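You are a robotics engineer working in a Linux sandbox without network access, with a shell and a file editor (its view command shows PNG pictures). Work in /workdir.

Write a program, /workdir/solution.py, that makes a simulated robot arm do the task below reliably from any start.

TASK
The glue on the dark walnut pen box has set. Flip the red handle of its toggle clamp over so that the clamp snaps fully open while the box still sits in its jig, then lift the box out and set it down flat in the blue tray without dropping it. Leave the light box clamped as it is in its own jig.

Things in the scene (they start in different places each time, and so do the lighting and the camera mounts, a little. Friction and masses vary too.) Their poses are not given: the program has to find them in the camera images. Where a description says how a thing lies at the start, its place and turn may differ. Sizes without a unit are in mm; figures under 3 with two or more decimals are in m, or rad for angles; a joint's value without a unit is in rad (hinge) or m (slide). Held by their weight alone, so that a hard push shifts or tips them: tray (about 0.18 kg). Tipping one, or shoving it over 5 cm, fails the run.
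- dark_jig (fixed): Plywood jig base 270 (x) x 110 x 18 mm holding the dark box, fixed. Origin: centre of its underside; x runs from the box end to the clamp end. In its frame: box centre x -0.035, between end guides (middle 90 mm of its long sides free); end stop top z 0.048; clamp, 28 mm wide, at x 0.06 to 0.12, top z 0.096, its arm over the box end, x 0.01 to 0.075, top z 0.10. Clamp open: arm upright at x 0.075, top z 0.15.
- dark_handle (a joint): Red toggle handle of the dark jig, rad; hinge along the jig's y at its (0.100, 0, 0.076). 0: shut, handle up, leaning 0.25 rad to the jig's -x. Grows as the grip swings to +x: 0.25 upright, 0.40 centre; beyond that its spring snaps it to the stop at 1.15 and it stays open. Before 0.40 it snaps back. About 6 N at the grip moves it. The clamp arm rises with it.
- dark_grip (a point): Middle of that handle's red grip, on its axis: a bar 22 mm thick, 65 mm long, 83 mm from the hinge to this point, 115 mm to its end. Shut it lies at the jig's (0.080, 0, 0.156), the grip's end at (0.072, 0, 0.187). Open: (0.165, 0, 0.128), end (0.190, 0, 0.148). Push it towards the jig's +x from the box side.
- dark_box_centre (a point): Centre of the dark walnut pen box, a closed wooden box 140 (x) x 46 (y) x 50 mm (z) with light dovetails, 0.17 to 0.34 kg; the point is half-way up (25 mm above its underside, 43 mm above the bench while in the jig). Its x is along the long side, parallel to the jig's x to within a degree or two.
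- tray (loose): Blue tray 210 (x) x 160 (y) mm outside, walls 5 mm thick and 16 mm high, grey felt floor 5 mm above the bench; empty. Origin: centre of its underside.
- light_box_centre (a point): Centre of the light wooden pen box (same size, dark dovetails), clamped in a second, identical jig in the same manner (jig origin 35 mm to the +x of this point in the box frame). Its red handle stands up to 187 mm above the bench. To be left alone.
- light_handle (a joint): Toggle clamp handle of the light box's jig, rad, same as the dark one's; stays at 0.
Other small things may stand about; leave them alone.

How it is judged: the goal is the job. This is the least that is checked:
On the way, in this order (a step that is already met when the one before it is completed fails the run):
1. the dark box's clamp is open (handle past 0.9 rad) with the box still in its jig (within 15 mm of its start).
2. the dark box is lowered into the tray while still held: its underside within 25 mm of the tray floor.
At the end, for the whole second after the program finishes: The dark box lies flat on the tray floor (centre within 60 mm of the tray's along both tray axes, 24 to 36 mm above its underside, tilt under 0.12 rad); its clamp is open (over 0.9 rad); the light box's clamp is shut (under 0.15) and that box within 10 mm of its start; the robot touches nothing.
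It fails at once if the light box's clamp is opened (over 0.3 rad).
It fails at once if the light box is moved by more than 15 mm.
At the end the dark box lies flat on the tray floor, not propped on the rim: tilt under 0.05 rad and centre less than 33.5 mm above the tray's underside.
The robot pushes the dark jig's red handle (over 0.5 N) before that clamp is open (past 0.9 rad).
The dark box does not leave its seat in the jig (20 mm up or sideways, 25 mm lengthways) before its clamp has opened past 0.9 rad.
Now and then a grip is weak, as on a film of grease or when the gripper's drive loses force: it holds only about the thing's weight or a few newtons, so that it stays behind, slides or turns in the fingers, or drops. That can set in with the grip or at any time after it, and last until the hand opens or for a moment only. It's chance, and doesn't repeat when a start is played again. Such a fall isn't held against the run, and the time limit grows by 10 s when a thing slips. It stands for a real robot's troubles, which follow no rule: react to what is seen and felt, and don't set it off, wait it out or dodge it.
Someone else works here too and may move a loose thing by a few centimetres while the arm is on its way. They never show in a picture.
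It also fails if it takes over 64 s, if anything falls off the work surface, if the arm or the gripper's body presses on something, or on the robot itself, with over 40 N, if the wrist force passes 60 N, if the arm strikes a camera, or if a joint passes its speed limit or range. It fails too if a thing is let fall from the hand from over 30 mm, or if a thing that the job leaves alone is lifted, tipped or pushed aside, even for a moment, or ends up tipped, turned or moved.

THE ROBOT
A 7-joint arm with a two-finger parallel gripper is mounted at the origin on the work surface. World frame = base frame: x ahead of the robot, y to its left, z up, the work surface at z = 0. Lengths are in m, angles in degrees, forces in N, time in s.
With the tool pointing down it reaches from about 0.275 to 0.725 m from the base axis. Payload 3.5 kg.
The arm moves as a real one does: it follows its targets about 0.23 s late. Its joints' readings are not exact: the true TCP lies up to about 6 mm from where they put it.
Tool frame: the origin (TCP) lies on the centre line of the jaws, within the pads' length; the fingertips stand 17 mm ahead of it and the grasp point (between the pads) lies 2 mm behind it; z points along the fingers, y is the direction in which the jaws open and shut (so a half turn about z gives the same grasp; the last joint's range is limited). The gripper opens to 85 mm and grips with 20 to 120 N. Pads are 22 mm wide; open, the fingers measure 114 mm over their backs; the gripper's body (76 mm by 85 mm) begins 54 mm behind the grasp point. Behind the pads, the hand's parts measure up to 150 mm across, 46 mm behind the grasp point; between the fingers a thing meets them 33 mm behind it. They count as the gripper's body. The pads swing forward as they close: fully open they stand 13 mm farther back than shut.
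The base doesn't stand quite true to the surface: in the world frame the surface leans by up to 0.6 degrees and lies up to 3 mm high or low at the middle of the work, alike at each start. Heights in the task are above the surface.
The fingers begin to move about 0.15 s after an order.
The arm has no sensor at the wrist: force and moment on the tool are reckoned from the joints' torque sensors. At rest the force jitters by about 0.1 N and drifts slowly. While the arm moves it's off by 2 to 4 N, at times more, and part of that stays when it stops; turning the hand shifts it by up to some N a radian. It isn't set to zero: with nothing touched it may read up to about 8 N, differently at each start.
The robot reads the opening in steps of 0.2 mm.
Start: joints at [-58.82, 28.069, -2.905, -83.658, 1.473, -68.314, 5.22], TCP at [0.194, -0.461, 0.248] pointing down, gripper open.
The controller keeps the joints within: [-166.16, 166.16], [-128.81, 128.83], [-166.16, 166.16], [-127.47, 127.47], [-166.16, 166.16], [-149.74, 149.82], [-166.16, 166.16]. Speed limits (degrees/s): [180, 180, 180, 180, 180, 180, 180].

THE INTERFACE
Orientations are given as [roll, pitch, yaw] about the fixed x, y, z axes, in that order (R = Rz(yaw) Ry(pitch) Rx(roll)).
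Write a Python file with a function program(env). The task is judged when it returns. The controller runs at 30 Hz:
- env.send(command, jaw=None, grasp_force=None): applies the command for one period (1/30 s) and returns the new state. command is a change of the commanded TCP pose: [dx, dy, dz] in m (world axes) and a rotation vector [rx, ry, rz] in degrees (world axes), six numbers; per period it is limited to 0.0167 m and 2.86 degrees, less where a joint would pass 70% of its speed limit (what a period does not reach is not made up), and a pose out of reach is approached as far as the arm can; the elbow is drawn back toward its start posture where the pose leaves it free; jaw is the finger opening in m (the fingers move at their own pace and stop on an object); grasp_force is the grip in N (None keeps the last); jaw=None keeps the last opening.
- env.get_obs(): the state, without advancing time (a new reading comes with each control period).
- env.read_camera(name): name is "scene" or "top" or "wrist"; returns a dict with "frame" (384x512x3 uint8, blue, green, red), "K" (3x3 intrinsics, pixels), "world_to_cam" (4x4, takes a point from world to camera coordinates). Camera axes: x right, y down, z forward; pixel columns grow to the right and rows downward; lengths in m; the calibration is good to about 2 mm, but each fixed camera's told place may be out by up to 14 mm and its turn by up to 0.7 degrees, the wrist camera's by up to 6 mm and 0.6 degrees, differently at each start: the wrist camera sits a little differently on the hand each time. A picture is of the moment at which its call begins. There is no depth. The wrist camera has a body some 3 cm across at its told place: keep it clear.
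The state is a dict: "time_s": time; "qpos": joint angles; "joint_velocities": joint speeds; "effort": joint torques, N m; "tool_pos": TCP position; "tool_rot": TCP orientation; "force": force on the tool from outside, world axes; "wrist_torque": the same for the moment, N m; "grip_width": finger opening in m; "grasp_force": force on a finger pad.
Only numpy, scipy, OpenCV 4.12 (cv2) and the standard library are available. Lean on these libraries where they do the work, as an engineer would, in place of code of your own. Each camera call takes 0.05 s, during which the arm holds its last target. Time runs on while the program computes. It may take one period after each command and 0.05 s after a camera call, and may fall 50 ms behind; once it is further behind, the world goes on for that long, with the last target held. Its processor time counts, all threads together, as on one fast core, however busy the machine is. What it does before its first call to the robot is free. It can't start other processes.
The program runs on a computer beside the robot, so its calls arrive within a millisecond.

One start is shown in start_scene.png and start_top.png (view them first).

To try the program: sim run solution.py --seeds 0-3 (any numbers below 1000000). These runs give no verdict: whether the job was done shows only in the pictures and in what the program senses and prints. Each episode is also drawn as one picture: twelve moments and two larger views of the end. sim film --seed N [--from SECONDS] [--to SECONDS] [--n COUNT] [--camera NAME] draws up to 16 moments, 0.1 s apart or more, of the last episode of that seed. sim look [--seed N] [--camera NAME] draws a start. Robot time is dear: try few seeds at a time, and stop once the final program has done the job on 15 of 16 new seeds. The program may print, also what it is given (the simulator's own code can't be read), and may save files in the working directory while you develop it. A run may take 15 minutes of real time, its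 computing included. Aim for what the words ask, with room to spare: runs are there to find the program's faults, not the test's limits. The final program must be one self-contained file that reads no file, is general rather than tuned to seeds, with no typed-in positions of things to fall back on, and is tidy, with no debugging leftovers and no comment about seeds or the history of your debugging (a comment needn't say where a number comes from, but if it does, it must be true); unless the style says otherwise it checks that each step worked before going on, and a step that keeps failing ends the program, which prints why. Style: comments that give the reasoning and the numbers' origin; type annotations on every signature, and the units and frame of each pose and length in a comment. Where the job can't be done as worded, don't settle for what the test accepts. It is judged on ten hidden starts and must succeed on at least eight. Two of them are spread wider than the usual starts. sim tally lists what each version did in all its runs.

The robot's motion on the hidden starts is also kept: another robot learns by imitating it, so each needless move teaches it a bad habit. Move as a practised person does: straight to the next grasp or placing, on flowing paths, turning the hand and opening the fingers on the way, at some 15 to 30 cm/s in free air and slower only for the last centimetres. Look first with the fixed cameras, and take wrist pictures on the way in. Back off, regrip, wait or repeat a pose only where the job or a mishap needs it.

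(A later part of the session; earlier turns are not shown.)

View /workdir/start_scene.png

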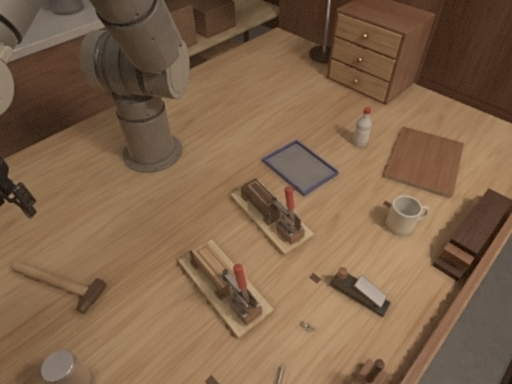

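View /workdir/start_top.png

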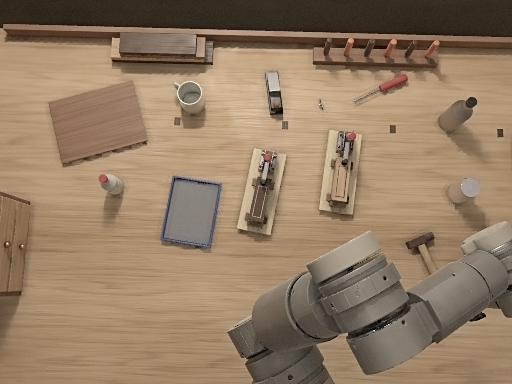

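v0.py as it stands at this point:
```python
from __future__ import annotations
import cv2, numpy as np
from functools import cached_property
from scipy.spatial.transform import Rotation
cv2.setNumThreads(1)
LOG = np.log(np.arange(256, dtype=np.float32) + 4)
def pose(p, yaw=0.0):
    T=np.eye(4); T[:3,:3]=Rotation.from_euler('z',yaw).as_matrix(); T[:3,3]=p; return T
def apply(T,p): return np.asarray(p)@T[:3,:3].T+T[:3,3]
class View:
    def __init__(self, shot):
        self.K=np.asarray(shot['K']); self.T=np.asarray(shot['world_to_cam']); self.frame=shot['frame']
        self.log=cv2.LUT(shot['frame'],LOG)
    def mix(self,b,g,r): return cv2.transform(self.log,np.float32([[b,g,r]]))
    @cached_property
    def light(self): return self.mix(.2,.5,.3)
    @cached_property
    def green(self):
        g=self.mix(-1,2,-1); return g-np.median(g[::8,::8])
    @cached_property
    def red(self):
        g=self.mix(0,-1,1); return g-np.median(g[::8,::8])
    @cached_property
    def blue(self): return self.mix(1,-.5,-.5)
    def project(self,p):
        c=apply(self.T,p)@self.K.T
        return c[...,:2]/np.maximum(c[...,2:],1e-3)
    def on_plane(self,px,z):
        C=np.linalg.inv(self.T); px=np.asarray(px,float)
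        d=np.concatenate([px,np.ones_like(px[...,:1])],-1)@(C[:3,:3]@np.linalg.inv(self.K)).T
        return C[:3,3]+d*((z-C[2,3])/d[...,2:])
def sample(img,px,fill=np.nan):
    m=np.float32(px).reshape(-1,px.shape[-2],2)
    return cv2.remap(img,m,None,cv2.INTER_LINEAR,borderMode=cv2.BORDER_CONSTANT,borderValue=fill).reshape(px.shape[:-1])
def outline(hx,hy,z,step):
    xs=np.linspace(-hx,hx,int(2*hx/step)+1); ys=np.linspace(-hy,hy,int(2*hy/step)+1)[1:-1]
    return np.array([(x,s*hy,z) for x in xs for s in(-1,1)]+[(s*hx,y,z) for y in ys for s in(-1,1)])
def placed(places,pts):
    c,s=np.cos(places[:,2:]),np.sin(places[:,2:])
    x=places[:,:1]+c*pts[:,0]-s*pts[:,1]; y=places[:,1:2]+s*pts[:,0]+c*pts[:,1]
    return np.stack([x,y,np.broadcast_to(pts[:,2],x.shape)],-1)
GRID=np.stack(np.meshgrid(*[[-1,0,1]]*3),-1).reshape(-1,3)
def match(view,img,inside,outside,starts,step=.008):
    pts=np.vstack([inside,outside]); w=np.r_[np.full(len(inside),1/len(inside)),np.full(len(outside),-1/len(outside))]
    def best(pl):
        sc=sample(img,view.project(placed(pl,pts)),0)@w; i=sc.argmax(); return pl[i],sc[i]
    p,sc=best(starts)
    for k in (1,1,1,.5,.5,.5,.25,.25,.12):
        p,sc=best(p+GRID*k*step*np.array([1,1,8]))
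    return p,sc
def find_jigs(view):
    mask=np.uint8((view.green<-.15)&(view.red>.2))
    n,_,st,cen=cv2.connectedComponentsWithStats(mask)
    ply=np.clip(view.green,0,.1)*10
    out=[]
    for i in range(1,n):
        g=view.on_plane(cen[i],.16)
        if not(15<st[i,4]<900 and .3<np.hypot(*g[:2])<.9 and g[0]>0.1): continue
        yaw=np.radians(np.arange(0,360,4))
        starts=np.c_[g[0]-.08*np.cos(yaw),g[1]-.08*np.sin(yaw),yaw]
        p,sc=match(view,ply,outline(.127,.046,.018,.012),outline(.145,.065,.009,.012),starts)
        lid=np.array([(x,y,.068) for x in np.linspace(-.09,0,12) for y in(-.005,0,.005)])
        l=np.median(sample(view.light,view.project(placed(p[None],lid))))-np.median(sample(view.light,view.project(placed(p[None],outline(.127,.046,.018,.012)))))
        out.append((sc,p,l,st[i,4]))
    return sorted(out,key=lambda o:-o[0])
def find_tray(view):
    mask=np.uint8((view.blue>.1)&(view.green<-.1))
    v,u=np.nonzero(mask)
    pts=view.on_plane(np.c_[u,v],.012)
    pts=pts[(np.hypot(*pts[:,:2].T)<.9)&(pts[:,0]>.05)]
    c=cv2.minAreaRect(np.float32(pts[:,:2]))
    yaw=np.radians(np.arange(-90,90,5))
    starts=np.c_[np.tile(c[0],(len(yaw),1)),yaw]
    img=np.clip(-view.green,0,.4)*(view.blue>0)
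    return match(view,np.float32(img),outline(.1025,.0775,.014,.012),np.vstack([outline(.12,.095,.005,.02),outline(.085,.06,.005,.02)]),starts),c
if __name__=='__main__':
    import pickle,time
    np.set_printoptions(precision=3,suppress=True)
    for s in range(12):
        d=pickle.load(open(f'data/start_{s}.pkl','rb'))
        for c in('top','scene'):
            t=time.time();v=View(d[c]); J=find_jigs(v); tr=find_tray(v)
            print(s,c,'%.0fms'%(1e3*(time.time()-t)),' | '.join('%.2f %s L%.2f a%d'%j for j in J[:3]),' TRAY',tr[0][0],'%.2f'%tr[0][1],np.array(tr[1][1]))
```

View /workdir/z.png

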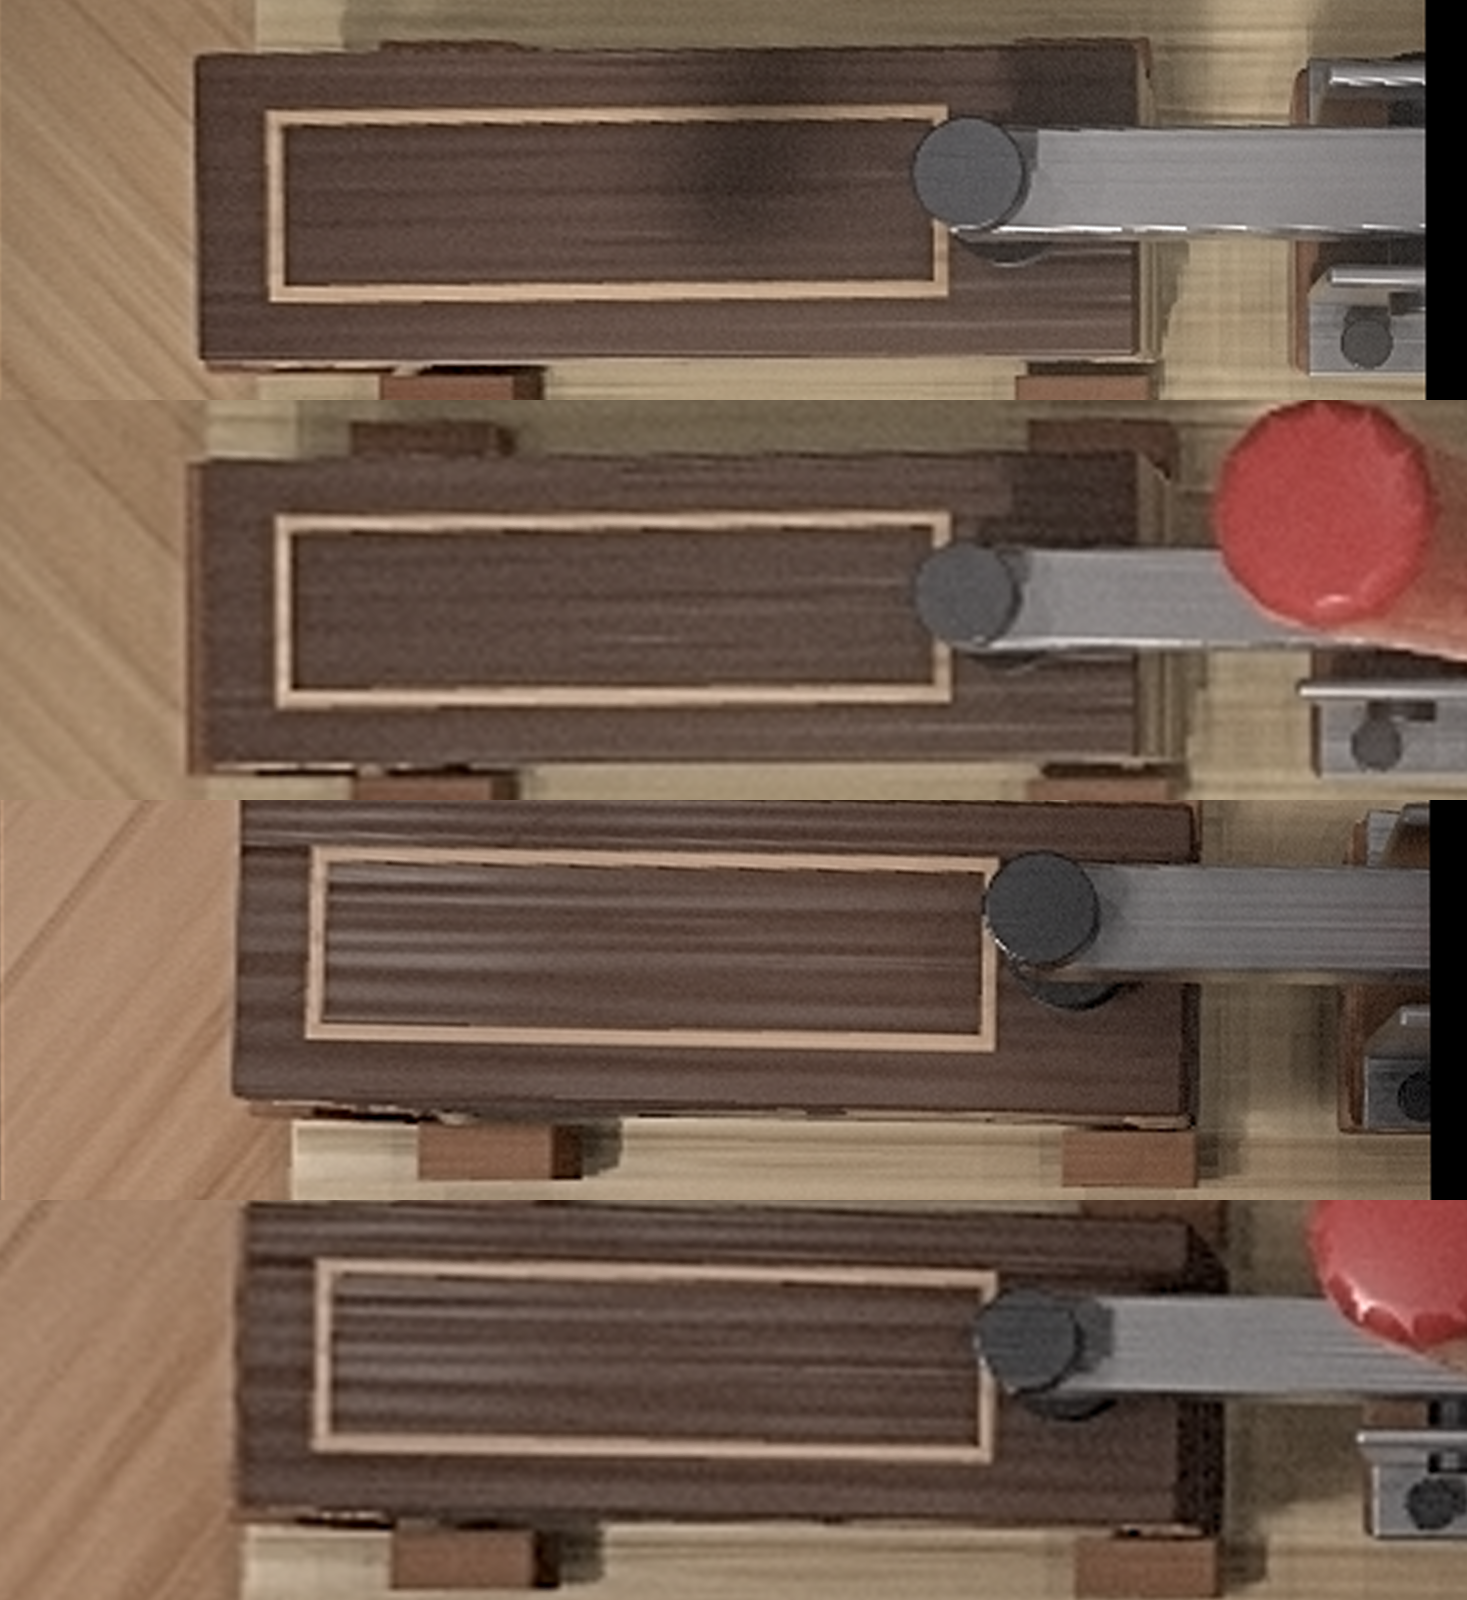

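```bash
cd /workdir; (sed '/^def find_jigs/,$d' v0.py; cat <<'E'
def rectify(view,img,T,hx,hy,res):
    nx,ny=round(hx/res),round(hy/res)
    A=np.array([[res,0,-nx*res],[0,res,-ny*res],[0,0,0],[0,0,1]])
    H=view.K@(view.T@T@A)[:3]
    return cv2.warpPerspective(img,H,(2*nx+1,2*ny+1),flags=cv2.INTER_LINEAR|cv2.WARP_INVERSE_MAP,borderMode=cv2.BORDER_REPLICATE)
def lid_template(res,blur):
    x,y=np.meshgrid(np.arange(-round(.066/res),round(.066/res)+1)*res,np.arange(-round(.02/res),round(.02/res)+1)*res)
    d=np.maximum(np.abs(x+.009)-.05,np.abs(y)-.013)
    return np.float32(np.exp(-.5*(d/blur)**2))
def lids(view):
    mask=np.uint8((view.green<-.15)&(view.red>.2))
    n,_,st,cen=cv2.connectedComponentsWithStats(mask)
    out=[]; res=.002; tp=lid_template(res,.0018)
    img=view.light; img=np.clip(img-cv2.GaussianBlur(img,(0,0),1.5),-.15,.15)
    for i in range(1,n):
        g=view.on_plane(cen[i],.165)
        if not(15<st[i,4]<900 and .3<np.hypot(*g[:2])<.9 and g[0]>0.1): continue
        R=[]
        for yaw in np.radians(np.arange(-180,180,3)):
            T=pose([g[0]-.113*np.cos(yaw),g[1]-.113*np.sin(yaw),.068],yaw)
            m=cv2.matchTemplate(rectify(view,img,T,.066+.014,.02+.012,res),tp,cv2.TM_CCOEFF_NORMED)
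            R.append((m.max(),m.min(),np.degrees(yaw)))
        R=np.array(R); a=R[R[:,0].argmax()]; b=R[R[:,1].argmin()]
        out.append('%s D%.2f@%d L%.2f@%d'%(g[:2],a[0],a[2],-b[1],b[2]))
    return out
import pickle,time
np.set_printoptions(precision=2,suppress=True)
for s in range(12):
    d=pickle.load(open(f'data/start_{s}.pkl','rb'))
    for c in('top','scene'):
        t=time.time();v=View(d[c]); J=lids(v)
        print(s,c,'%.0fms'%(1e3*(time.time()-t)),' | '.join(J))
E
) > v1.py; python3 v1.py
```

```text
0 top 1761ms [ 0.81 -0.28] D0.38@90 L0.31@84 | [0.67 0.11] D0.57@-36 L0.52@-36 | [ 0.54 -0.1 ] D0.49@-90 L0.50@-12 | [0.48 0.55] D0.29@-93 L0.29@87
0 scene 1138ms [0.47 0.56] D0.27@-59 L0.27@123 | [0.65 0.11] D0.28@-42 L0.34@-36 | [ 0.53 -0.1 ] D0.43@-87 L0.54@-12
1 top 1317ms [ 0.79 -0.29] D0.29@90 L0.33@93 | [0.56 0.14] D0.63@45 L0.49@45 | [0.49 0.56] D0.32@87 L0.43@-93 | [0.46 0.31] D0.44@-6 L0.57@-6
1 scene 1126ms [0.52 0.51] D0.35@-66 L0.28@-63 | [0.49 0.28] D0.43@-54 L0.35@-45 | [0.58 0.12] D0.36@42 L0.39@48
2 top 1061ms [ 0.81 -0.34] D0.36@3 L0.26@90 | [0.7  0.07] D0.38@-14 L0.44@-12 | [ 0.53 -0.37] D0.56@-36 L0.46@-36
2 scene 1218ms [0.54 0.56] D0.32@-72 L0.36@-84 | [0.68 0.08] D0.44@-14 L0.56@-12 | [ 0.52 -0.36] D0.57@-36 L0.53@-36
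3 top 1352ms [ 0.77 -0.34] D0.21@-72 L0.19@-87 | [ 0.54 -0.1 ] D0.45@0 L0.44@0 | [0.53 0.5 ] D0.34@-87 L0.49@-90 | [0.52 0.13] D0.47@-6 L0.46@-6
3 scene 1160ms [0.54 0.49] D0.33@-69 L0.44@-93 | [0.53 0.13] D0.49@-6 L0.40@-6 | [ 0.55 -0.09] D0.60@3 L0.48@0
4 top 1497ms [ 0.79 -0.34] D0.38@-6 L0.42@87 | [0.53 0.02] D0.42@-27 L0.50@-24 | [ 0.54 -0.3 ] D0.51@-27 L0.52@-27 | [0.43 0.53] D0.36@-90 L0.33@-90
4 scene 1196ms [0.44 0.52] D0.46@90 L0.30@93 | [0.54 0.02] D0.35@-90 L0.52@-24 | [ 0.54 -0.3 ] D0.41@-24 L0.39@-27
5 top 1827ms [ 0.78 -0.35] D0.39@-3 L0.30@90 | [ 0.57 -0.13] D0.47@-3 L0.50@-3 | [0.43 0.54] D0.28@87 L0.34@-90 | [0.42 0.34] D0.37@90 L0.37@-12
5 scene 1797ms [0.44 0.51] D0.34@-59 L0.24@123 | [0.43 0.34] D0.47@-51 L0.40@-9 | [0.46 0.23] D0.40@-9 L0.28@90 | [ 0.58 -0.13] D0.42@-3 L0.60@-3
6 top 1818ms [ 0.79 -0.29] D0.30@90 L0.48@90 | [ 0.57 -0.34] D0.60@-27 L0.49@-27 | [0.53 0.17] D0.46@12 L0.52@12 | [0.5  0.48] D0.33@90 L0.40@-90
6 scene 2252ms [0.52 0.48] D0.34@-63 L0.25@-105 | [0.53 0.17] D0.36@12 L0.36@12 | [ 0.15 -0.43] D0.46@-87 L0.37@-87 | [ 0.58 -0.33] D0.49@-27 L0.39@-27 | [ 0.85 -0.3 ] D0.31@129 L0.32@129
7 top 1820ms [ 0.77 -0.28] D0.34@-90 L0.43@90 | [ 0.61 -0.08] D0.41@-14 L0.48@-14 | [0.54 0.16] D0.41@-21 L0.47@-21 | [0.4  0.52] D0.42@90 L0.47@-90
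7 scene 1979ms [0.42 0.52] D0.33@96 L0.35@-90 | [0.54 0.17] D0.56@-21 L0.43@-24 | [ 0.6  -0.07] D0.42@-14 L0.56@-14 | [ 0.84 -0.31] D0.37@126 L0.52@129
8 top 2015ms [ 0.8 -0.3] D0.26@90 L0.38@87 | [0.57 0.28] D0.47@3 L0.42@3 | [0.47 0.47] D0.39@-90 L0.35@-90 | [0.47 0.08] D0.45@9 L0.46@9
8 scene 1494ms [0.5  0.43] D0.34@129 L0.30@-66 | [0.59 0.26] D0.53@3 L0.33@6 | [0.49 0.07] D0.33@-42 L0.41@87
9 top 2027ms [ 0.81 -0.31] D0.29@14 L0.35@87 | [0.58 0.34] D0.52@18 L0.47@21 | [0.52 0.12] D0.44@29 L0.47@29 | [0.46 0.53] D0.34@-84 L0.26@93
9 scene 2055ms [0.45 0.51] D0.40@126 L0.31@87 | [0.55 0.34] D0.41@18 L0.42@-51 | [0.5  0.13] D0.39@29 L0.44@29 | [ 0.46 -0.45] D0.37@-102 L0.37@150
10 top 1737ms [ 0.8  -0.31] D0.34@90 L0.25@90 | [ 0.6  -0.12] D0.44@-12 L0.49@-12 | [0.52 0.25] D0.63@-3 L0.48@-3 | [0.49 0.5 ] D0.35@90 L0.30@90
10 scene 1372ms [0.5 0.5] D0.31@-66 L0.26@-59 | [0.53 0.25] D0.47@-6 L0.41@-3 | [ 0.62 -0.11] D0.46@-87 L0.48@-9
11 top 1946ms [ 0.79 -0.34] D0.36@6 L0.40@90 | [ 0.54 -0.32] D0.62@-27 L0.49@-27 | [0.49 0.13] D0.43@-3 L0.54@-3 | [0.45 0.52] D0.40@90 L0.44@90
11 scene 1132ms [0.48 0.49] D0.37@81 L0.42@90 | [0.5  0.11] D0.39@-3 L0.48@-3 | [ 0.56 -0.33] D0.54@-27 L0.42@-27
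```

```bash
cd /workdir; (sed '/^def outline/,$d' v0.py; cat <<'E'
def rectangle(x0,x1,hy,z,step):
    P=[];N=[]
    for x in np.arange(x0+step/2,x1,step):
        for s in(-1,1): P.append((x,s*hy,z)); N.append((0,s,0))
    for y in np.linspace(-hy,hy,max(3,int(2*hy/step))+2)[1:-1]:
        for x,s in((x0,-1),(x1,1)): P.append((x,y,z)); N.append((s,0,0))
    return np.array(P),np.array(N,float)
def probe(view,img,places,pts):
    """places (n,3) x,y,yaw"""
    c,s=np.cos(places[:,2]),np.sin(places[:,2]); T=np.tile(np.eye(4),(len(places),1,1))
    T[:,0,0]=c;T[:,0,1]=-s;T[:,1,0]=s;T[:,1,1]=c;T[:,:2,3]=places[:,:2]
    M=np.float32(view.K@view.T[:3]@T).transpose(1,0,2).reshape(-1,4)
    u,v,w=(M@np.float32(np.c_[pts,np.ones(len(pts))].T)).reshape(3,len(places),-1)
    return cv2.remap(img,u/w,v/w,cv2.INTER_LINEAR,borderMode=cv2.BORDER_REPLICATE)
IN=rectangle(-.094,.006,.013,.068,.008); BA=rectangle(-.135,.135,.055,.018,.02)
def parts(view,pl):
    P,N=IN; a,m,b=np.split(probe(view,view.light,pl,np.vstack([P-.005*N,P,P+.005*N])),3,1)
    d=np.clip((m-np.maximum(a,b))/.1,0,1).mean(1); l=np.clip((np.minimum(a,b)-m)/.1,0,1).mean(1)
    P,N=BA; a,b=np.split(probe(view,view.light,pl,np.vstack([P-.003*N,P+.003*N])),2,1)
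    e=np.clip(np.abs(a-b)/.15,0,1).mean(1)
    return d,l,e
GRID=np.stack(np.meshgrid(*[[-1,0,1]]*3),-1).reshape(-1,3)
def lids(view):
    mask=np.uint8((view.green<-.15)&(view.red>.2))
    n,_,st,cen=cv2.connectedComponentsWithStats(mask)
    out=[]
    for i in range(1,n):
        g=view.on_plane(cen[i],.165)
        if not(15<st[i,4]<900 and .3<np.hypot(*g[:2])<.9 and g[0]>0.1): continue
        yaw,dx,dy=[a.ravel() for a in np.meshgrid(np.radians(np.arange(-180,180,2)),[-.006,0,.006],[-.006,0,.006])]
        pl=np.c_[g[0]+dx-.078*np.cos(yaw),g[1]+dy-.078*np.sin(yaw),yaw]
        def f(pl):
            d,l,e=parts(view,pl); return np.maximum(d,l)+e
        sc=f(pl); R=[]
        for p in pl[np.argsort(-sc)[:3]]:
            for k in(1,1,.5,.5,.25):
                q=p+GRID*k*[.003,.003,.02]; s=f(q); p=q[s.argmax()]
            R.append((s.max(),p))
        s,p=max(R,key=lambda r:r[0]); d,l,e=parts(view,p[None])
        lid=np.array([(x,y,.068) for x in np.linspace(-.085,-.005,9) for y in(-.005,0,.005)])
        L=np.median(probe(view,view.light,p[None],lid))-np.median(probe(view,view.light,p[None],BA[0]-.008*BA[1]))
        out.append((s,'%s@%d D%.2f L%.2f E%.2f b%.2f'%(p[:2],np.degrees(p[2]),d[0],l[0],e[0],L)))
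    return [o[1] for o in sorted(out,reverse=True)][:3]
import pickle,time
np.set_printoptions(precision=3,suppress=True)
for s in range(12):
    d=pickle.load(open(f'data/start_{s}.pkl','rb'))
    for c in('top','scene'):
        t=time.time();v=View(d[c]); J=lids(v)
        print(s,c[0],'%.0fms'%(1e3*(time.time()-t)),' | '.join(J))
E
) > v1.py; OMP_NUM_THREADS=1 OPENBLAS_NUM_THREADS=1 python3 v1.py
```

```text
0 t 126ms [0.603 0.152]@-36 D1.00 L0.00 E1.00 b-0.76 | [ 0.468 -0.09 ]@-10 D0.00 L0.88 E0.95 b0.01 | [ 0.799 -0.204]@-88 D0.04 L0.37 E0.23 b-0.03
0 s 82ms [ 0.446 -0.083]@-10 D0.00 L0.66 E0.81 b0.20 | [0.584 0.161]@-37 D0.34 L0.00 E0.86 b-0.32 | [0.456 0.634]@-82 D0.08 L0.01 E0.32 b-0.27
1 t 113ms [0.507 0.094]@44 D1.00 L0.00 E0.99 b-0.73 | [0.387 0.321]@-5 D0.00 L0.92 E1.00 b0.01 | [ 0.864 -0.347]@143 D0.05 L0.19 E0.37 b-0.34
1 s 100ms [0.527 0.07 ]@44 D0.29 L0.00 E0.91 b0.03 | [0.416 0.297]@-5 D0.00 L0.29 E0.79 b0.33 | [0.482 0.435]@58 D0.01 L0.04 E0.49 b0.36
2 t 90ms [0.621 0.093]@-13 D0.00 L0.88 E1.00 b-0.02 | [ 0.475 -0.321]@-36 D0.90 L0.00 E0.86 b-0.66 | [ 0.808 -0.262]@-90 D0.02 L0.12 E0.43 b0.03
2 s 87ms [ 0.459 -0.313]@-36 D0.89 L0.00 E0.96 b-0.64 | [0.6   0.102]@-13 D0.00 L0.79 E0.86 b0.22 | [0.536 0.649]@-74 D0.05 L0.00 E0.63 b0.09
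3 t 106ms [ 0.464 -0.1  ]@1 D0.96 L0.01 E0.89 b-0.41 | [0.45  0.136]@-6 D0.00 L0.85 E0.81 b0.18 | [0.598 0.524]@-154 D0.07 L0.34 E0.34 b-0.05
3 s 85ms [ 0.467 -0.09 ]@1 D0.86 L0.00 E0.83 b-0.36 | [0.45  0.145]@-5 D0.00 L0.60 E0.80 b0.45 | [0.538 0.566]@-88 D0.01 L0.15 E0.34 b0.05
4 t 106ms [0.471 0.053]@-25 D0.00 L0.93 E0.96 b-0.08 | [ 0.468 -0.266]@-27 D0.90 L0.00 E0.89 b-0.57 | [ 0.792 -0.407]@86 D0.01 L0.33 E0.38 b0.04
4 s 80ms [ 0.469 -0.268]@-26 D0.70 L0.01 E0.89 b-0.30 | [0.463 0.059]@-24 D0.01 L0.70 E0.81 b-0.03 | [0.395 0.59 ]@-59 D0.02 L0.19 E0.16 b-0.06
5 t 108ms [0.35  0.362]@-10 D0.98 L0.00 E0.96 b-0.63 | [ 0.498 -0.122]@-3 D0.00 L0.90 E0.95 b0.08 | [0.42  0.458]@89 D0.00 L0.48 E0.43 b0.11
5 s 111ms [ 0.498 -0.128]@-4 D0.00 L0.82 E0.65 b0.27 | [0.356 0.357]@-9 D0.32 L0.03 E0.88 b-0.01 | [0.407 0.3  ]@-49 D0.35 L0.12 E0.60 b-1.28
6 t 97ms [ 0.502 -0.308]@-25 D1.00 L0.00 E0.97 b-0.58 | [0.452 0.153]@10 D0.00 L0.88 E0.84 b0.03 | [ 0.785 -0.373]@90 D0.01 L0.22 E0.47 b0.06
6 s 131ms [ 0.504 -0.297]@-24 D0.78 L0.00 E0.81 b-0.35 | [0.453 0.166]@11 D0.00 L0.51 E0.76 b0.18 | [ 0.063 -0.427]@-6 D0.07 L0.47 E0.21 b-1.94
7 t 108ms [0.475 0.191]@-21 D1.00 L0.00 E1.00 b-0.60 | [ 0.542 -0.061]@-13 D0.00 L0.92 E0.96 b0.13 | [ 0.776 -0.358]@93 D0.00 L0.25 E0.36 b0.04
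7 s 107ms [ 0.527 -0.049]@-13 D0.00 L0.82 E0.89 b0.14 | [0.465 0.204]@-22 D0.80 L0.03 E0.86 b-0.46 | [ 0.875 -0.361]@127 D0.00 L0.75 E0.22 b-0.38
8 t 103ms [0.39  0.069]@8 D0.00 L0.93 E0.92 b0.07 | [0.49  0.271]@2 D0.87 L0.02 E0.83 b-0.71 | [ 0.867 -0.343]@146 D0.06 L0.24 E0.44 b-0.13
8 s 85ms [0.509 0.265]@2 D0.64 L0.02 E0.76 b-0.51 | [0.409 0.065]@8 D0.00 L0.44 E0.84 b0.07 | [0.526 0.367]@115 D0.05 L0.17 E0.41 b-0.25
9 t 106ms [0.504 0.312]@19 D1.00 L0.00 E1.00 b-0.82 | [0.452 0.086]@30 D0.00 L0.90 E1.00 b0.04 | [0.449 0.455]@88 D0.00 L0.07 E0.55 b0.06
9 s 99ms [0.428 0.091]@31 D0.00 L0.55 E0.82 b0.28 | [0.486 0.301]@23 D0.32 L0.05 E0.81 b-0.46 | [0.491 0.441]@123 D0.01 L0.37 E0.49 b-0.12
10 t 93ms [0.441 0.253]@-2 D1.00 L0.00 E0.96 b-0.73 | [ 0.531 -0.102]@-10 D0.00 L0.92 E0.98 b-0.04 | [ 0.844 -0.253]@-125 D0.03 L0.14 E0.48 b0.02
10 s 81ms [ 0.534 -0.093]@-10 D0.00 L0.74 E0.84 b0.16 | [0.444 0.265]@-1 D0.50 L0.00 E0.94 b-0.21 | [0.497 0.42 ]@77 D0.01 L0.04 E0.42 b0.20
11 t 103ms [ 0.476 -0.287]@-27 D1.00 L0.00 E0.84 b-0.56 | [0.411 0.132]@-4 D0.00 L0.86 E0.63 b0.08 | [ 0.794 -0.253]@-92 D0.00 L0.18 E0.40 b0.04
11 s 81ms [ 0.482 -0.295]@-26 D0.87 L0.03 E0.85 b-0.42 | [0.417 0.122]@-4 D0.00 L0.56 E0.73 b0.10 | [0.437 0.551]@-61 D0.02 L0.25 E0.17 b-0.09
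```

```bash
cd /workdir; cat > part_vision.py <<'E'
"""Open the dark pen box's toggle clamp, lift the box out and lay it in the blue tray.

Conventions: lengths in m, angles in rad, forces in N, times in s. A Pose is a 4x4 matrix that
takes points from a thing's own frame to the world (base) frame, unless its comment names
another. The jig, box, tray and tool frames are those of the task description.

Plan: the fixed cameras find both jigs and the tray to 2 or 3 cm. On the way in, the wrist camera
fixes the dark box to a millimetre or two by the light inlay in its lid, and with it the jig. The
nearly shut fingers push the handle over centre, open on the way back and take the box. The carry
watches the box in the hand and the tray, and the box is landed by feel.
"""
from __future__ import annotations

from collections.abc import Callable, Iterator, Sequence
from dataclasses import dataclass
from functools import cached_property
from itertools import product
from typing import Any

import cv2
import numpy as np
from scipy.ndimage import gaussian_filter1d
from scipy.optimize import least_squares
from scipy.spatial.transform import Rotation

Array = np.ndarray
Pose = np.ndarray
Vector = Sequence[float] | np.ndarray

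cv2.setNumThreads(1)  # all threads are charged as one, so more of them only add overhead


class Failure(Exception):
    """A step did not work and cannot be mended; the text says why."""


# ---------------------------------------------------------------------------------- geometry

def pose(position: Vector = (0, 0, 0), yaw: float = 0.0, pitch: float = 0.0,
         roll: float = 0.0) -> Pose:
    """Pose from a position (m) and fixed-axis angles (rad), both in the parent frame."""
    result = np.eye(4)
    result[:3, :3] = Rotation.from_euler("xyz", [roll, pitch, yaw]).as_matrix()
    result[:3, 3] = position
    return result


def apply(frame: Pose, points: Vector) -> Array:
    """Points (..., 3; m) given in `frame`, expressed in its parent frame."""
    return np.asarray(points) @ frame[:3, :3].T + frame[:3, 3]


def heading(frame: Pose) -> float:
    """Direction (rad) of the frame's x axis about the parent's z."""
    return float(np.arctan2(frame[1, 0], frame[0, 0]))


def tilt(frame: Pose) -> float:
    """Angle (rad) between the frame's z axis and the parent's."""
    return float(np.arccos(np.clip(frame[2, 2], -1, 1)))


def distance(a: Pose, b: Pose) -> float:
    """Distance (m) between two frames' origins, seen from above."""
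    return float(np.linalg.norm(a[:2, 3] - b[:2, 3]))


def nudges(steps: Array) -> Array:
    """Poses (n, 4, 4) from rows of shift (m) and rotation vector (rad)."""
    result = np.tile(np.eye(4), (len(steps), 1, 1))
    result[:, :3, :3] = Rotation.from_rotvec(steps[:, 3:]).as_matrix()
    result[:, :3, 3] = steps[:, :3]
    return result


def grid(**axes: tuple[float, float]) -> Array:
    """Poses (n, 4, 4) about the identity: (reach, step) for x, y, z (m), rx, ry, rz (rad)."""
    ticks = []
    for name in ("x", "y", "z", "rx", "ry", "rz"):
        reach, step = axes.get(name, (0.0, 1.0))
        ticks.append(step * np.arange(-round(reach / step), round(reach / step) + 1))
    return nudges(np.stack(np.meshgrid(*ticks), -1).reshape(-1, 6))


# ---------------------------------------------------------------------------------- pictures

LOG_LEVELS = np.log(np.arange(256, dtype=np.float32) + 4)  # the 4 tames the noise near black


class View:
    """One picture with its camera.

    The channels are logarithms, so that their differences hardly depend on the lighting, and
    the colour channels are taken relative to the picture's median, which is the bench.
    """

    def __init__(self, shot: dict[str, Any], correction: Pose) -> None:
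        """`correction` takes a true world point to where the told calibration puts it."""
        self.world_to_cam = np.asarray(shot["world_to_cam"]) @ correction
        self.projection = np.asarray(shot["K"]) @ self.world_to_cam[:3]
        self.log = cv2.LUT(shot["frame"], LOG_LEVELS)

    def mix(self, blue: float, green: float, red: float) -> Array:
        channel = cv2.transform(self.log, np.float32([[blue, green, red]]))
        return channel - np.median(channel[::8, ::8])

    @cached_property
    def light(self) -> Array:
        return self.mix(0.2, 0.5, 0.3)

    @cached_property
    def purple(self) -> Array:
        """Near 0 for wood and greys, high for both the red grips and the blue rim."""
        return self.mix(1, -2, 1)

    @cached_property
    def blue(self) -> Array:
        return self.mix(1, -0.5, -0.5)

    @cached_property
    def grip(self) -> Array:
        """1 on red plastic, else 0."""
        return np.float32((self.purple > 0.15) & (self.mix(0, -1, 1) > 0.2))

    @cached_property
    def rim(self) -> Array:
        """High on the tray's blue rim, low on its felt, 0 on wood and red plastic."""
        return np.clip(self.purple, 0, 0.4) * (self.blue > 0.2)

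    @cached_property
    def walnut(self) -> Array:
        """High where it is dark and brown; felt, steel and the black fingers score low."""
        dark = np.clip(-self.light, 0, 0.7) * (self.light > -1.5)
        return dark * np.clip((0.3 - self.blue) / 0.1, 0, 1) * (self.purple > 0.02)

    def pixels(self, frames: Array, points: Array) -> tuple[Array, Array]:
        """Columns and rows (n, k) of k points (m) given in each of n poses."""
        matrices = np.float32(self.projection @ frames.reshape(-1, 4, 4)).transpose(1, 0, 2)
        points = np.float32(np.c_[points, np.ones(len(points))])
        u, v, depth = (matrices.reshape(-1, 4) @ points.T).reshape(3, -1, len(points))
        depth = np.maximum(depth, 1e-3)
        return u / depth, v / depth

    def probe(self, channel: str, frames: Array, points: Array) -> Array:
        """The channel's values (n, k) at those points; NaN outside the picture."""
        return cv2.remap(getattr(self, channel), *self.pixels(frames, points), cv2.INTER_LINEAR,
                         borderMode=cv2.BORDER_CONSTANT, borderValue=np.nan)

    def on_level(self, pixels: Array, height: float) -> Array:
        """World points (n, 3; m) at which the rays through pixels (n, 2) reach z = height."""
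        to_plane = np.linalg.inv(np.c_[self.projection[:, :2],
                                       self.projection[:, 2:] @ [height, 1]])
        flat = cv2.perspectiveTransform(np.float64(pixels)[None], to_plane)[0]
        return np.c_[flat, np.full(len(flat), height)]


@dataclass(frozen=True)
class Outline:
    """Straight lines or edges of a thing, sampled in its own frame (m)."""

    points: Array
    along: Array      # unit tangents
    across: Array     # unit vectors that point off the feature, outwards
    channel: str
    kind: str         # "light line", "dark line", "dark inside", or "edge" of either sign
    gap: float        # m from the feature to where its surroundings are sampled
    contrast: float   # step in the channel that earns a point its full score

    def score(self, view: View, frames: Array) -> Array:
        """Share (0 to 1) of the outline that the picture bears out, for each pose."""
        side = self.gap * self.across
        inner, on, outer = np.split(view.probe(self.channel, frames, np.vstack(
            [self.points - side, self.points, self.points + side])), 3, axis=1)
        if self.kind == "light line":
            step = on - np.maximum(inner, outer)
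        elif self.kind == "dark line":
            step = np.minimum(inner, outer) - on
        else:
            step = outer - inner if self.kind == "dark inside" else np.abs(outer - inner)
        return np.minimum(np.fmax(step / self.contrast, 0), 1).mean(axis=1)

    def fit(self, view: View, start: Pose, spread: Vector) -> tuple[Pose, float]:
        """Sub-pixel pose near `start`, and the share of the points that agree with it.

        For light lines and dark insides. `spread` is the doubt about `start` along (m) and about
        (rad) its own axes; it settles whatever the picture leaves open.
        """
        ticks = 12  # samples a gap
        offsets = np.arange(-2 * ticks, 2 * ticks + 1) * self.gap / ticks
        spread = np.asarray(spread)
        step = np.zeros(6)
        for _ in range(2):
            frame = start @ nudges(step[None] * spread)[0]
            rungs = self.points[:, None] + offsets[:, None] * self.across[:, None]
            profiles = view.probe(self.channel, frame, rungs.reshape(-1, 3)).reshape(len(rungs), -1)
            sigma = 0.4 * ticks
            if self.kind == "light line":
                strength = -gaussian_filter1d(profiles, sigma, order=2, mode="nearest") * sigma**2
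            else:
                strength = gaussian_filter1d(profiles, sigma, order=1, mode="nearest") * sigma
            strength = np.nan_to_num(strength)
            seen = strength.max(axis=1) > 0.3 * self.contrast
            if seen.sum() < 8:
                return start, 0.0
            points = self.points[seen]
            found = np.vstack(view.pixels(frame, rungs[seen, strength[seen].argmax(axis=1)]))
            du, dv = (np.vstack(view.pixels(frame, points + 0.005 * self.along[seen]))
                      - np.vstack(view.pixels(frame, points)))
            normal = np.array([-dv, du]) / np.hypot(du, dv)
            to_pixels = view.projection @ start

            def misfit(trial: Array) -> Array:
                shift, turn = np.split(trial * spread, 2)
                u, v, depth = apply(to_pixels, points @ cv2.Rodrigues(turn)[0].T + shift).T
                errors = ((np.array([u, v]) / depth - found) * normal).sum(axis=0)  # pixels
                # Saturating the errors keeps grain and hidden stretches from pulling the fit.
                return np.r_[2 * errors / (1 + errors**2) ** 0.35, trial]

            solution = least_squares(misfit, step, method="lm", xtol=1e-3, ftol=1e-3)
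            step = solution.x
        agreeing = np.abs(solution.fun[:-6]) < 1.6  # about a pixel
        return start @ nudges(step[None] * spread)[0], agreeing.sum() / len(self.points)


def strokes(segments: Sequence[tuple[Vector, Vector, Vector]],
            spacing: float) -> tuple[Array, Array, Array]:
    """Points, tangents and normals along (start, end, outward) segments, `spacing` m apart."""
    rows = []
    for start, end, outward in np.array(segments, float):
        length = np.linalg.norm(end - start)
        count = max(4, round(length / spacing))
        rows += [(start + (end - start) * (i + 0.5) / count, (end - start) / length, outward)
                 for i in range(count)]
    points, along, across = np.array(rows).transpose(1, 0, 2)
    return points, along, across


def rectangle(back: float, front: float, half_width: float, z: float,
              spacing: float) -> tuple[Array, Array, Array]:
    """Strokes round a level rectangle from x = back to x = front (m, the thing's frame)."""
    sides = [((back, s * half_width, z), (front, s * half_width, z), (0, s, 0)) for s in (-1, 1)]
    ends = [((x, -half_width, z), (x, half_width, z), (s, 0, 0))
            for x, s in ((back, -1), (front, 1))]
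    return strokes(sides + ends, spacing)


def climb(score: Callable[[Array], Array], starts: Array, steps: Sequence[Array],
          tries: int = 1) -> tuple[Pose, float]:
    """Best pose and its score: the best few `starts`, each improved over ever finer grids."""
    results = []
    scores = score(starts)
    for index in np.argsort(-scores)[:tries]:
        best, value = starts[index], scores[index]
        for step in steps:
            trials = best @ step
            values = score(trials)
            if values.max() > value:
                best, value = trials[values.argmax()], values.max()
        results.append((best, float(value)))
    return max(results, key=lambda result: result[1])


# ---------------------------------------------------------------------------------- the things

BOX_HALF = np.array([0.070, 0.023, 0.025])   # m, box frame
BOX_IN_JIG = pose((-0.035, 0, 0.043))        # box frame to jig frame
JIG_IN_BOX = np.linalg.inv(BOX_IN_JIG)
TRAY_FLOOR = 0.005                           # m above the tray's underside

# The lid's inlay is a line 2.4 mm wide. Its middle was measured in wrist pictures against the
# box's known outline: x from -59 to 41 mm, y at +-13 mm (box frame). From the fixed cameras it is
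# under a pixel wide and smeared, hence their wider gap.
INLAY_STROKES = rectangle(-0.059, 0.041, 0.013, BOX_HALF[2], 0.008)
FAR_INLAY = Outline(*INLAY_STROKES, "light", "light line", 0.005, 0.1)
FAR_DARK_INLAY = Outline(*INLAY_STROKES, "light", "dark line", 0.005, 0.1)  # the light box's
INLAY = Outline(*rectangle(-0.059, 0.041, 0.013, BOX_HALF[2], 0.005),
                "light", "light line", 0.003, 0.25)
JIG_BASE = Outline(*rectangle(-0.135, 0.135, 0.055, 0.018, 0.02), "light", "edge", 0.003, 0.15)
TRAY_RIM = Outline(*rectangle(-0.1025, 0.1025, 0.0775, 0.014, 0.015),
                   "rim", "light line", 0.014, 0.2)


def planar_steps(*sizes: float) -> list[Array]:
    """3x3x3 grids in x, y and yaw; each size is the shift (m) of the ends of a 0.25 m thing."""
    return [grid(x=(s, s), y=(s, s), rz=(8 * s, 8 * s)) for s in sizes]


FINE_STEPS = planar_steps(0.003, 0.003, 0.0015, 0.0015, 0.0008)
TRAY_STEPS = planar_steps(0.006, 0.006, 0.003, 0.003, 0.0015)
# A jig about its grip: every heading, and 6 mm of doubt about the grip's place.
ABOUT_GRIP = grid(x=(0.006, 0.006), y=(0.006, 0.006), rz=(np.pi, 0.035)) @ pose((-0.078, 0, 0))


def jig_candidates(view: View) -> Iterator[tuple[Pose, float, float]]:
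    """For each red spot in reach: the best jig pose under it, with its dark and light scores."""
    def scores(jigs: Array) -> Array:
        boxes = jigs @ BOX_IN_JIG
        return JIG_BASE.score(view, jigs) * np.array(
            [FAR_INLAY.score(view, boxes), FAR_DARK_INLAY.score(view, boxes)])

    _, _, stats, centres = cv2.connectedComponentsWithStats(np.uint8(view.grip))
    # What is seen of a grip has its middle about 0.165 m up.
    for area, (x, y, _) in zip(stats[1:, cv2.CC_STAT_AREA], view.on_level(centres, 0.165)[1:]):
        if 15 < area < 900 and 0.3 < np.hypot(x, y) < 0.9:
            jig, _ = climb(lambda jigs: scores(jigs).max(axis=0), pose((x, y, 0)) @ ABOUT_GRIP,
                           FINE_STEPS, tries=3)
            yield jig, *scores(jig[None])[:, 0]


def find_tray(view: View) -> tuple[Pose, float]:
    """The tray anywhere on the bench, with its score."""
    rows, columns = np.nonzero(view.rim > 0.15)
    if len(rows) < 30:
        return np.eye(4), 0.0
    points = view.on_level(np.c_[columns, rows], 0.014)[:, :2]
    points = points[np.linalg.norm(points - np.median(points, axis=0), axis=1) < 0.25]
    if len(points) < 30:
        return np.eye(4), 0.0
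    (x, y), _, _ = cv2.minAreaRect(np.float32(points))
    starts = pose((x, y, 0)) @ grid(x=(0.04, 0.01), y=(0.04, 0.01), rz=(np.pi / 2, 0.1))
    return climb(lambda trays: TRAY_RIM.score(view, trays), starts, TRAY_STEPS, tries=2)


def wrist_mount_error(view: View, tool: Pose, opening: float) -> Pose | None:
    """Where the open fingers seem to be, in the told tool frame; None if they are not made out.

    The told mount may be 6 mm out, but a box between guides has to be taken dead centre. The
    dark pads' inner edges lie at known places in the tool frame, so their shift in the picture is
    the mount's error. Open, the tips stand 17 - 13 = 4 mm ahead of the TCP.
    """
    tip, half = 0.004, 0.011
    segments = []
    for side in (-1, 1):
        y, inwards = side * opening / 2, (0, -side, 0)
        segments += [((-0.007, y, tip), (0.007, y, tip), inwards),
                     ((-half, y, tip - 0.004), (-half, y, tip - 0.020), inwards)]
    pads = Outline(*strokes(segments, 0.0015), "light", "dark inside", 0.001, 0.4)
    starts = tool @ grid(x=(0.007, 0.0014), y=(0.008, 0.001), z=(0.007, 0.0014))
    rough, _ = climb(lambda tools: pads.score(view, tools), starts, [])
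    seen, share = pads.fit(view, rough, (0.004, 0.004, 0.004, 0.002, 0.002, 0.002))
    return np.linalg.inv(tool) @ seen if share > 0.7 else None
E
cat > t5.py <<'E'
from part_vision import *
import pickle,time,glob
np.set_printoptions(precision=1,suppress=True)
I=np.eye(4)
def tool(o):
    r=np.radians(o['tool_rot']); return pose(o['tool_pos'],r[2],r[1],r[0])
E=[]
for s in range(12):
    d=pickle.load(open(f'data/start_{s}.pkl','rb'))
    t=time.time(); m=wrist_mount_error(View(d['wrist'],I),tool(d['obs']),d['obs']['grip_width']); t1=time.time()
    print(s,None if m is None else m[:3,3]*1e3,'%.0fms'%(1e3*(t1-t)),end=' ')
    if m is not None: E.append(m[:3,3]*1e3)
    for c in('top','scene'):
        t=time.time();v=View(d[c],I); T,sc=find_tray(v); J=list(jig_candidates(v))
        print(T[:2,3]*1e3,'%.0f %.2f %.0fms'%(np.degrees(heading(T)),sc,1e3*(time.time()-t)),['%.2f/%.2f'%j[1:] for j in J],end=' ')
    print()
print(np.mean(E,0),np.std(E,0))
for f in sorted(glob.glob('data/w_*')):
    d=pickle.load(open(f,'rb')); p=d['p']; B=pose([p[0],p[1],0],p[2])@BOX_IN_JIG
    for sh,o in d['shots']:
        v=View(sh,I); T=tool(o)
        m=wrist_mount_error(v,T,o['grip_width']) if o['grip_width']>.08 else m
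        print(m[:3,3]*1e3,end=' ')
        t=time.time();v=View(sh,T@m@np.linalg.inv(T))
        b,sc=climb(lambda b:INLAY.score(v,b),B@grid(x=(.03,.003),y=(.03,.002),rz=(.035,.035)),FINE_STEPS[2:]); t1=time.time()
        b,share=INLAY.fit(v,b,(.01,.01,.008,.01,.01,.05))
        print(b[:3,3]*1e3,np.degrees([heading(b),tilt(b)]),'%.2f %.2f %.0f %.0fms'%(sc,share,1e3*(t1-t),1e3*(time.time()-t1)))
E
export OPENBLAS_NUM_THREADS=1; python3 t5.py
```

```text
0 [-2.7  2.8 -1.7] 57ms [ 439.5 -343.4] -12 0.65 249ms ['0.02/0.07', '1.00/0.00', '0.00/0.84', '0.07/0.00'] [ 425.7 -347. ] -12 0.94 110ms ['0.00/0.03', '0.27/0.00', '0.00/0.49'] 
1 [-2.1 -3.1 -1.1] 42ms [ 562.9 -152. ] 0 0.50 180ms ['0.01/0.09', '0.97/0.00', '0.00/0.05', '0.00/0.90'] [ 587.6 -180.6] 1 0.82 360ms ['0.05/0.11', '0.01/0.12', '0.16/0.06', '0.02/0.13', '0.06/0.15', '0.03/0.12', '0.04/0.18', '0.00/0.05', '0.00/0.21', '0.26/0.00'] 
2 [-4.3  1.6 -0.2] 41ms [385.8 296.6] -8 0.75 133ms ['0.02/0.06', '0.00/0.90', '0.82/0.00'] [367.8 303.3] -7 0.87 167ms ['0.01/0.06', '0.00/0.03', '0.00/0.67', '0.76/0.00'] 
3 [ 0.7  1.1 -2.8] 40ms [ 482.6 -287.3] 1 0.68 151ms ['0.02/0.06', '0.87/0.00', '0.00/0.14', '0.00/0.72'] [ 466.2 -252. ] -90 0.41 127ms ['0.00/0.04', '0.01/0.42', '0.63/0.00'] 
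4 [1.2 1.  4.5] 31ms [629.7 222. ] -2 0.50 168ms ['0.00/0.11', '0.00/0.87', '0.74/0.00', '0.00/0.06'] [630.6 231.1] 0 0.85 126ms ['0.00/0.02', '0.00/0.57', '0.59/0.03'] 
5 [4.1 2.3 2.2] 34ms [565.4 109.9] -7 0.67 165ms ['0.02/0.08', '0.00/0.81', '0.00/0.19', '0.92/0.00'] [541.5  79.8] 83 0.34 165ms ['0.01/0.09', '0.03/0.34', '0.22/0.06', '0.00/0.45'] 
6 [ 0.2  2.8 -4.5] 21ms [564.6 -18.8] -5 0.44 94ms ['0.00/0.09', '0.95/0.00', '0.00/0.78', '0.00/0.04'] [572.2  -9.6] -5 0.72 94ms ['0.00/0.02', '0.02/0.35', '0.01/0.09', '0.61/0.00', '0.01/0.03'] 
7 [ 0.4 -0.7 -2. ] 20ms [ 544.3 -295. ] -4 0.80 87ms ['0.00/0.08', '0.00/0.90', '1.00/0.00', '0.05/0.00'] [ 532.9 -288.9] -6 0.95 84ms ['0.00/0.03', '0.61/0.12', '0.00/0.68', '0.00/0.07'] 
8 [-1.4 -1.3 -2. ] 21ms [ 570.8 -329.1] -6 0.74 90ms ['0.02/0.08', '0.71/0.00', '0.01/0.09', '0.00/0.79'] [ 591.  -325.4] -6 0.76 66ms ['0.01/0.07', '0.51/0.00', '0.01/0.34'] 
9 [ 0.1  3.3 -1.9] 18ms [ 613.4 -312.2] -11 0.78 83ms ['0.01/0.07', '0.99/0.00', '0.00/0.94', '0.00/0.07'] [ 594.9 -310.7] -11 0.88 85ms ['0.04/0.15', '0.23/0.02', '0.00/0.41', '0.01/0.16'] 
10 [-3.3 -2.9  2.6] 18ms [ 542.2 -316.1] -3 0.52 83ms ['0.01/0.07', '0.00/0.87', '0.98/0.00', '0.02/0.06'] [ 555.  -315.6] -4 0.79 74ms ['0.00/0.03', '0.45/0.01', '0.01/0.67'] 
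11 [-4.6  2.5  0.9] 21ms [532.4 -29.2] 90 0.36 87ms ['0.00/0.07', '0.81/0.00', '0.00/0.53', '0.01/0.04'] [522.  -67.7] 1 0.96 70ms ['0.00/0.04', '0.00/0.37', '0.66/0.00'] 
[-1.   0.8 -0.5] [2.4 2.1 2.5]
[-2.  -3.1 -1.4] [497.6  44.3  41.4] [44.   0.4] 1.00 1.00 10 11ms
[-1.9 -3.1 -1.4] [497.   43.2  41.4] [44.   0.8] 0.98 0.98 10 10ms
[-1.8 -3.1 -1.4] [497.   42.8  41.7] [43.9  1. ] 0.95 0.96 9 12ms
[-1.8 -3.1 -1.4] [496.8  42.6  43.2] [44.3  0.7] 0.73 0.74 9 11ms
[-1.9 -3.1 -1. ] [497.8  43.1  44.8] [44.   1.2] 0.94 0.96 9 13ms
[-2.7  2.7 -1.8] [571.  174.4  45.2] [-37.2   1.3] 0.97 0.96 10 13ms
[-2.7  2.7 -1.8] [569.4 173.6  44. ] [-36.9   1. ] 0.98 0.98 9 11ms
[-2.7  2.7 -1.8] [568.6 173.2  43. ] [-36.9   0.9] 0.99 0.98 9 11ms
[-2.7  2.7 -1.8] [568.4 173.   46.8] [-37.    0.2] 0.74 0.70 8 16ms
[-2.8  2.8 -1.5] [568.6 171.9  45.9] [-36.8   1.3] 0.99 0.96 9 12ms
```

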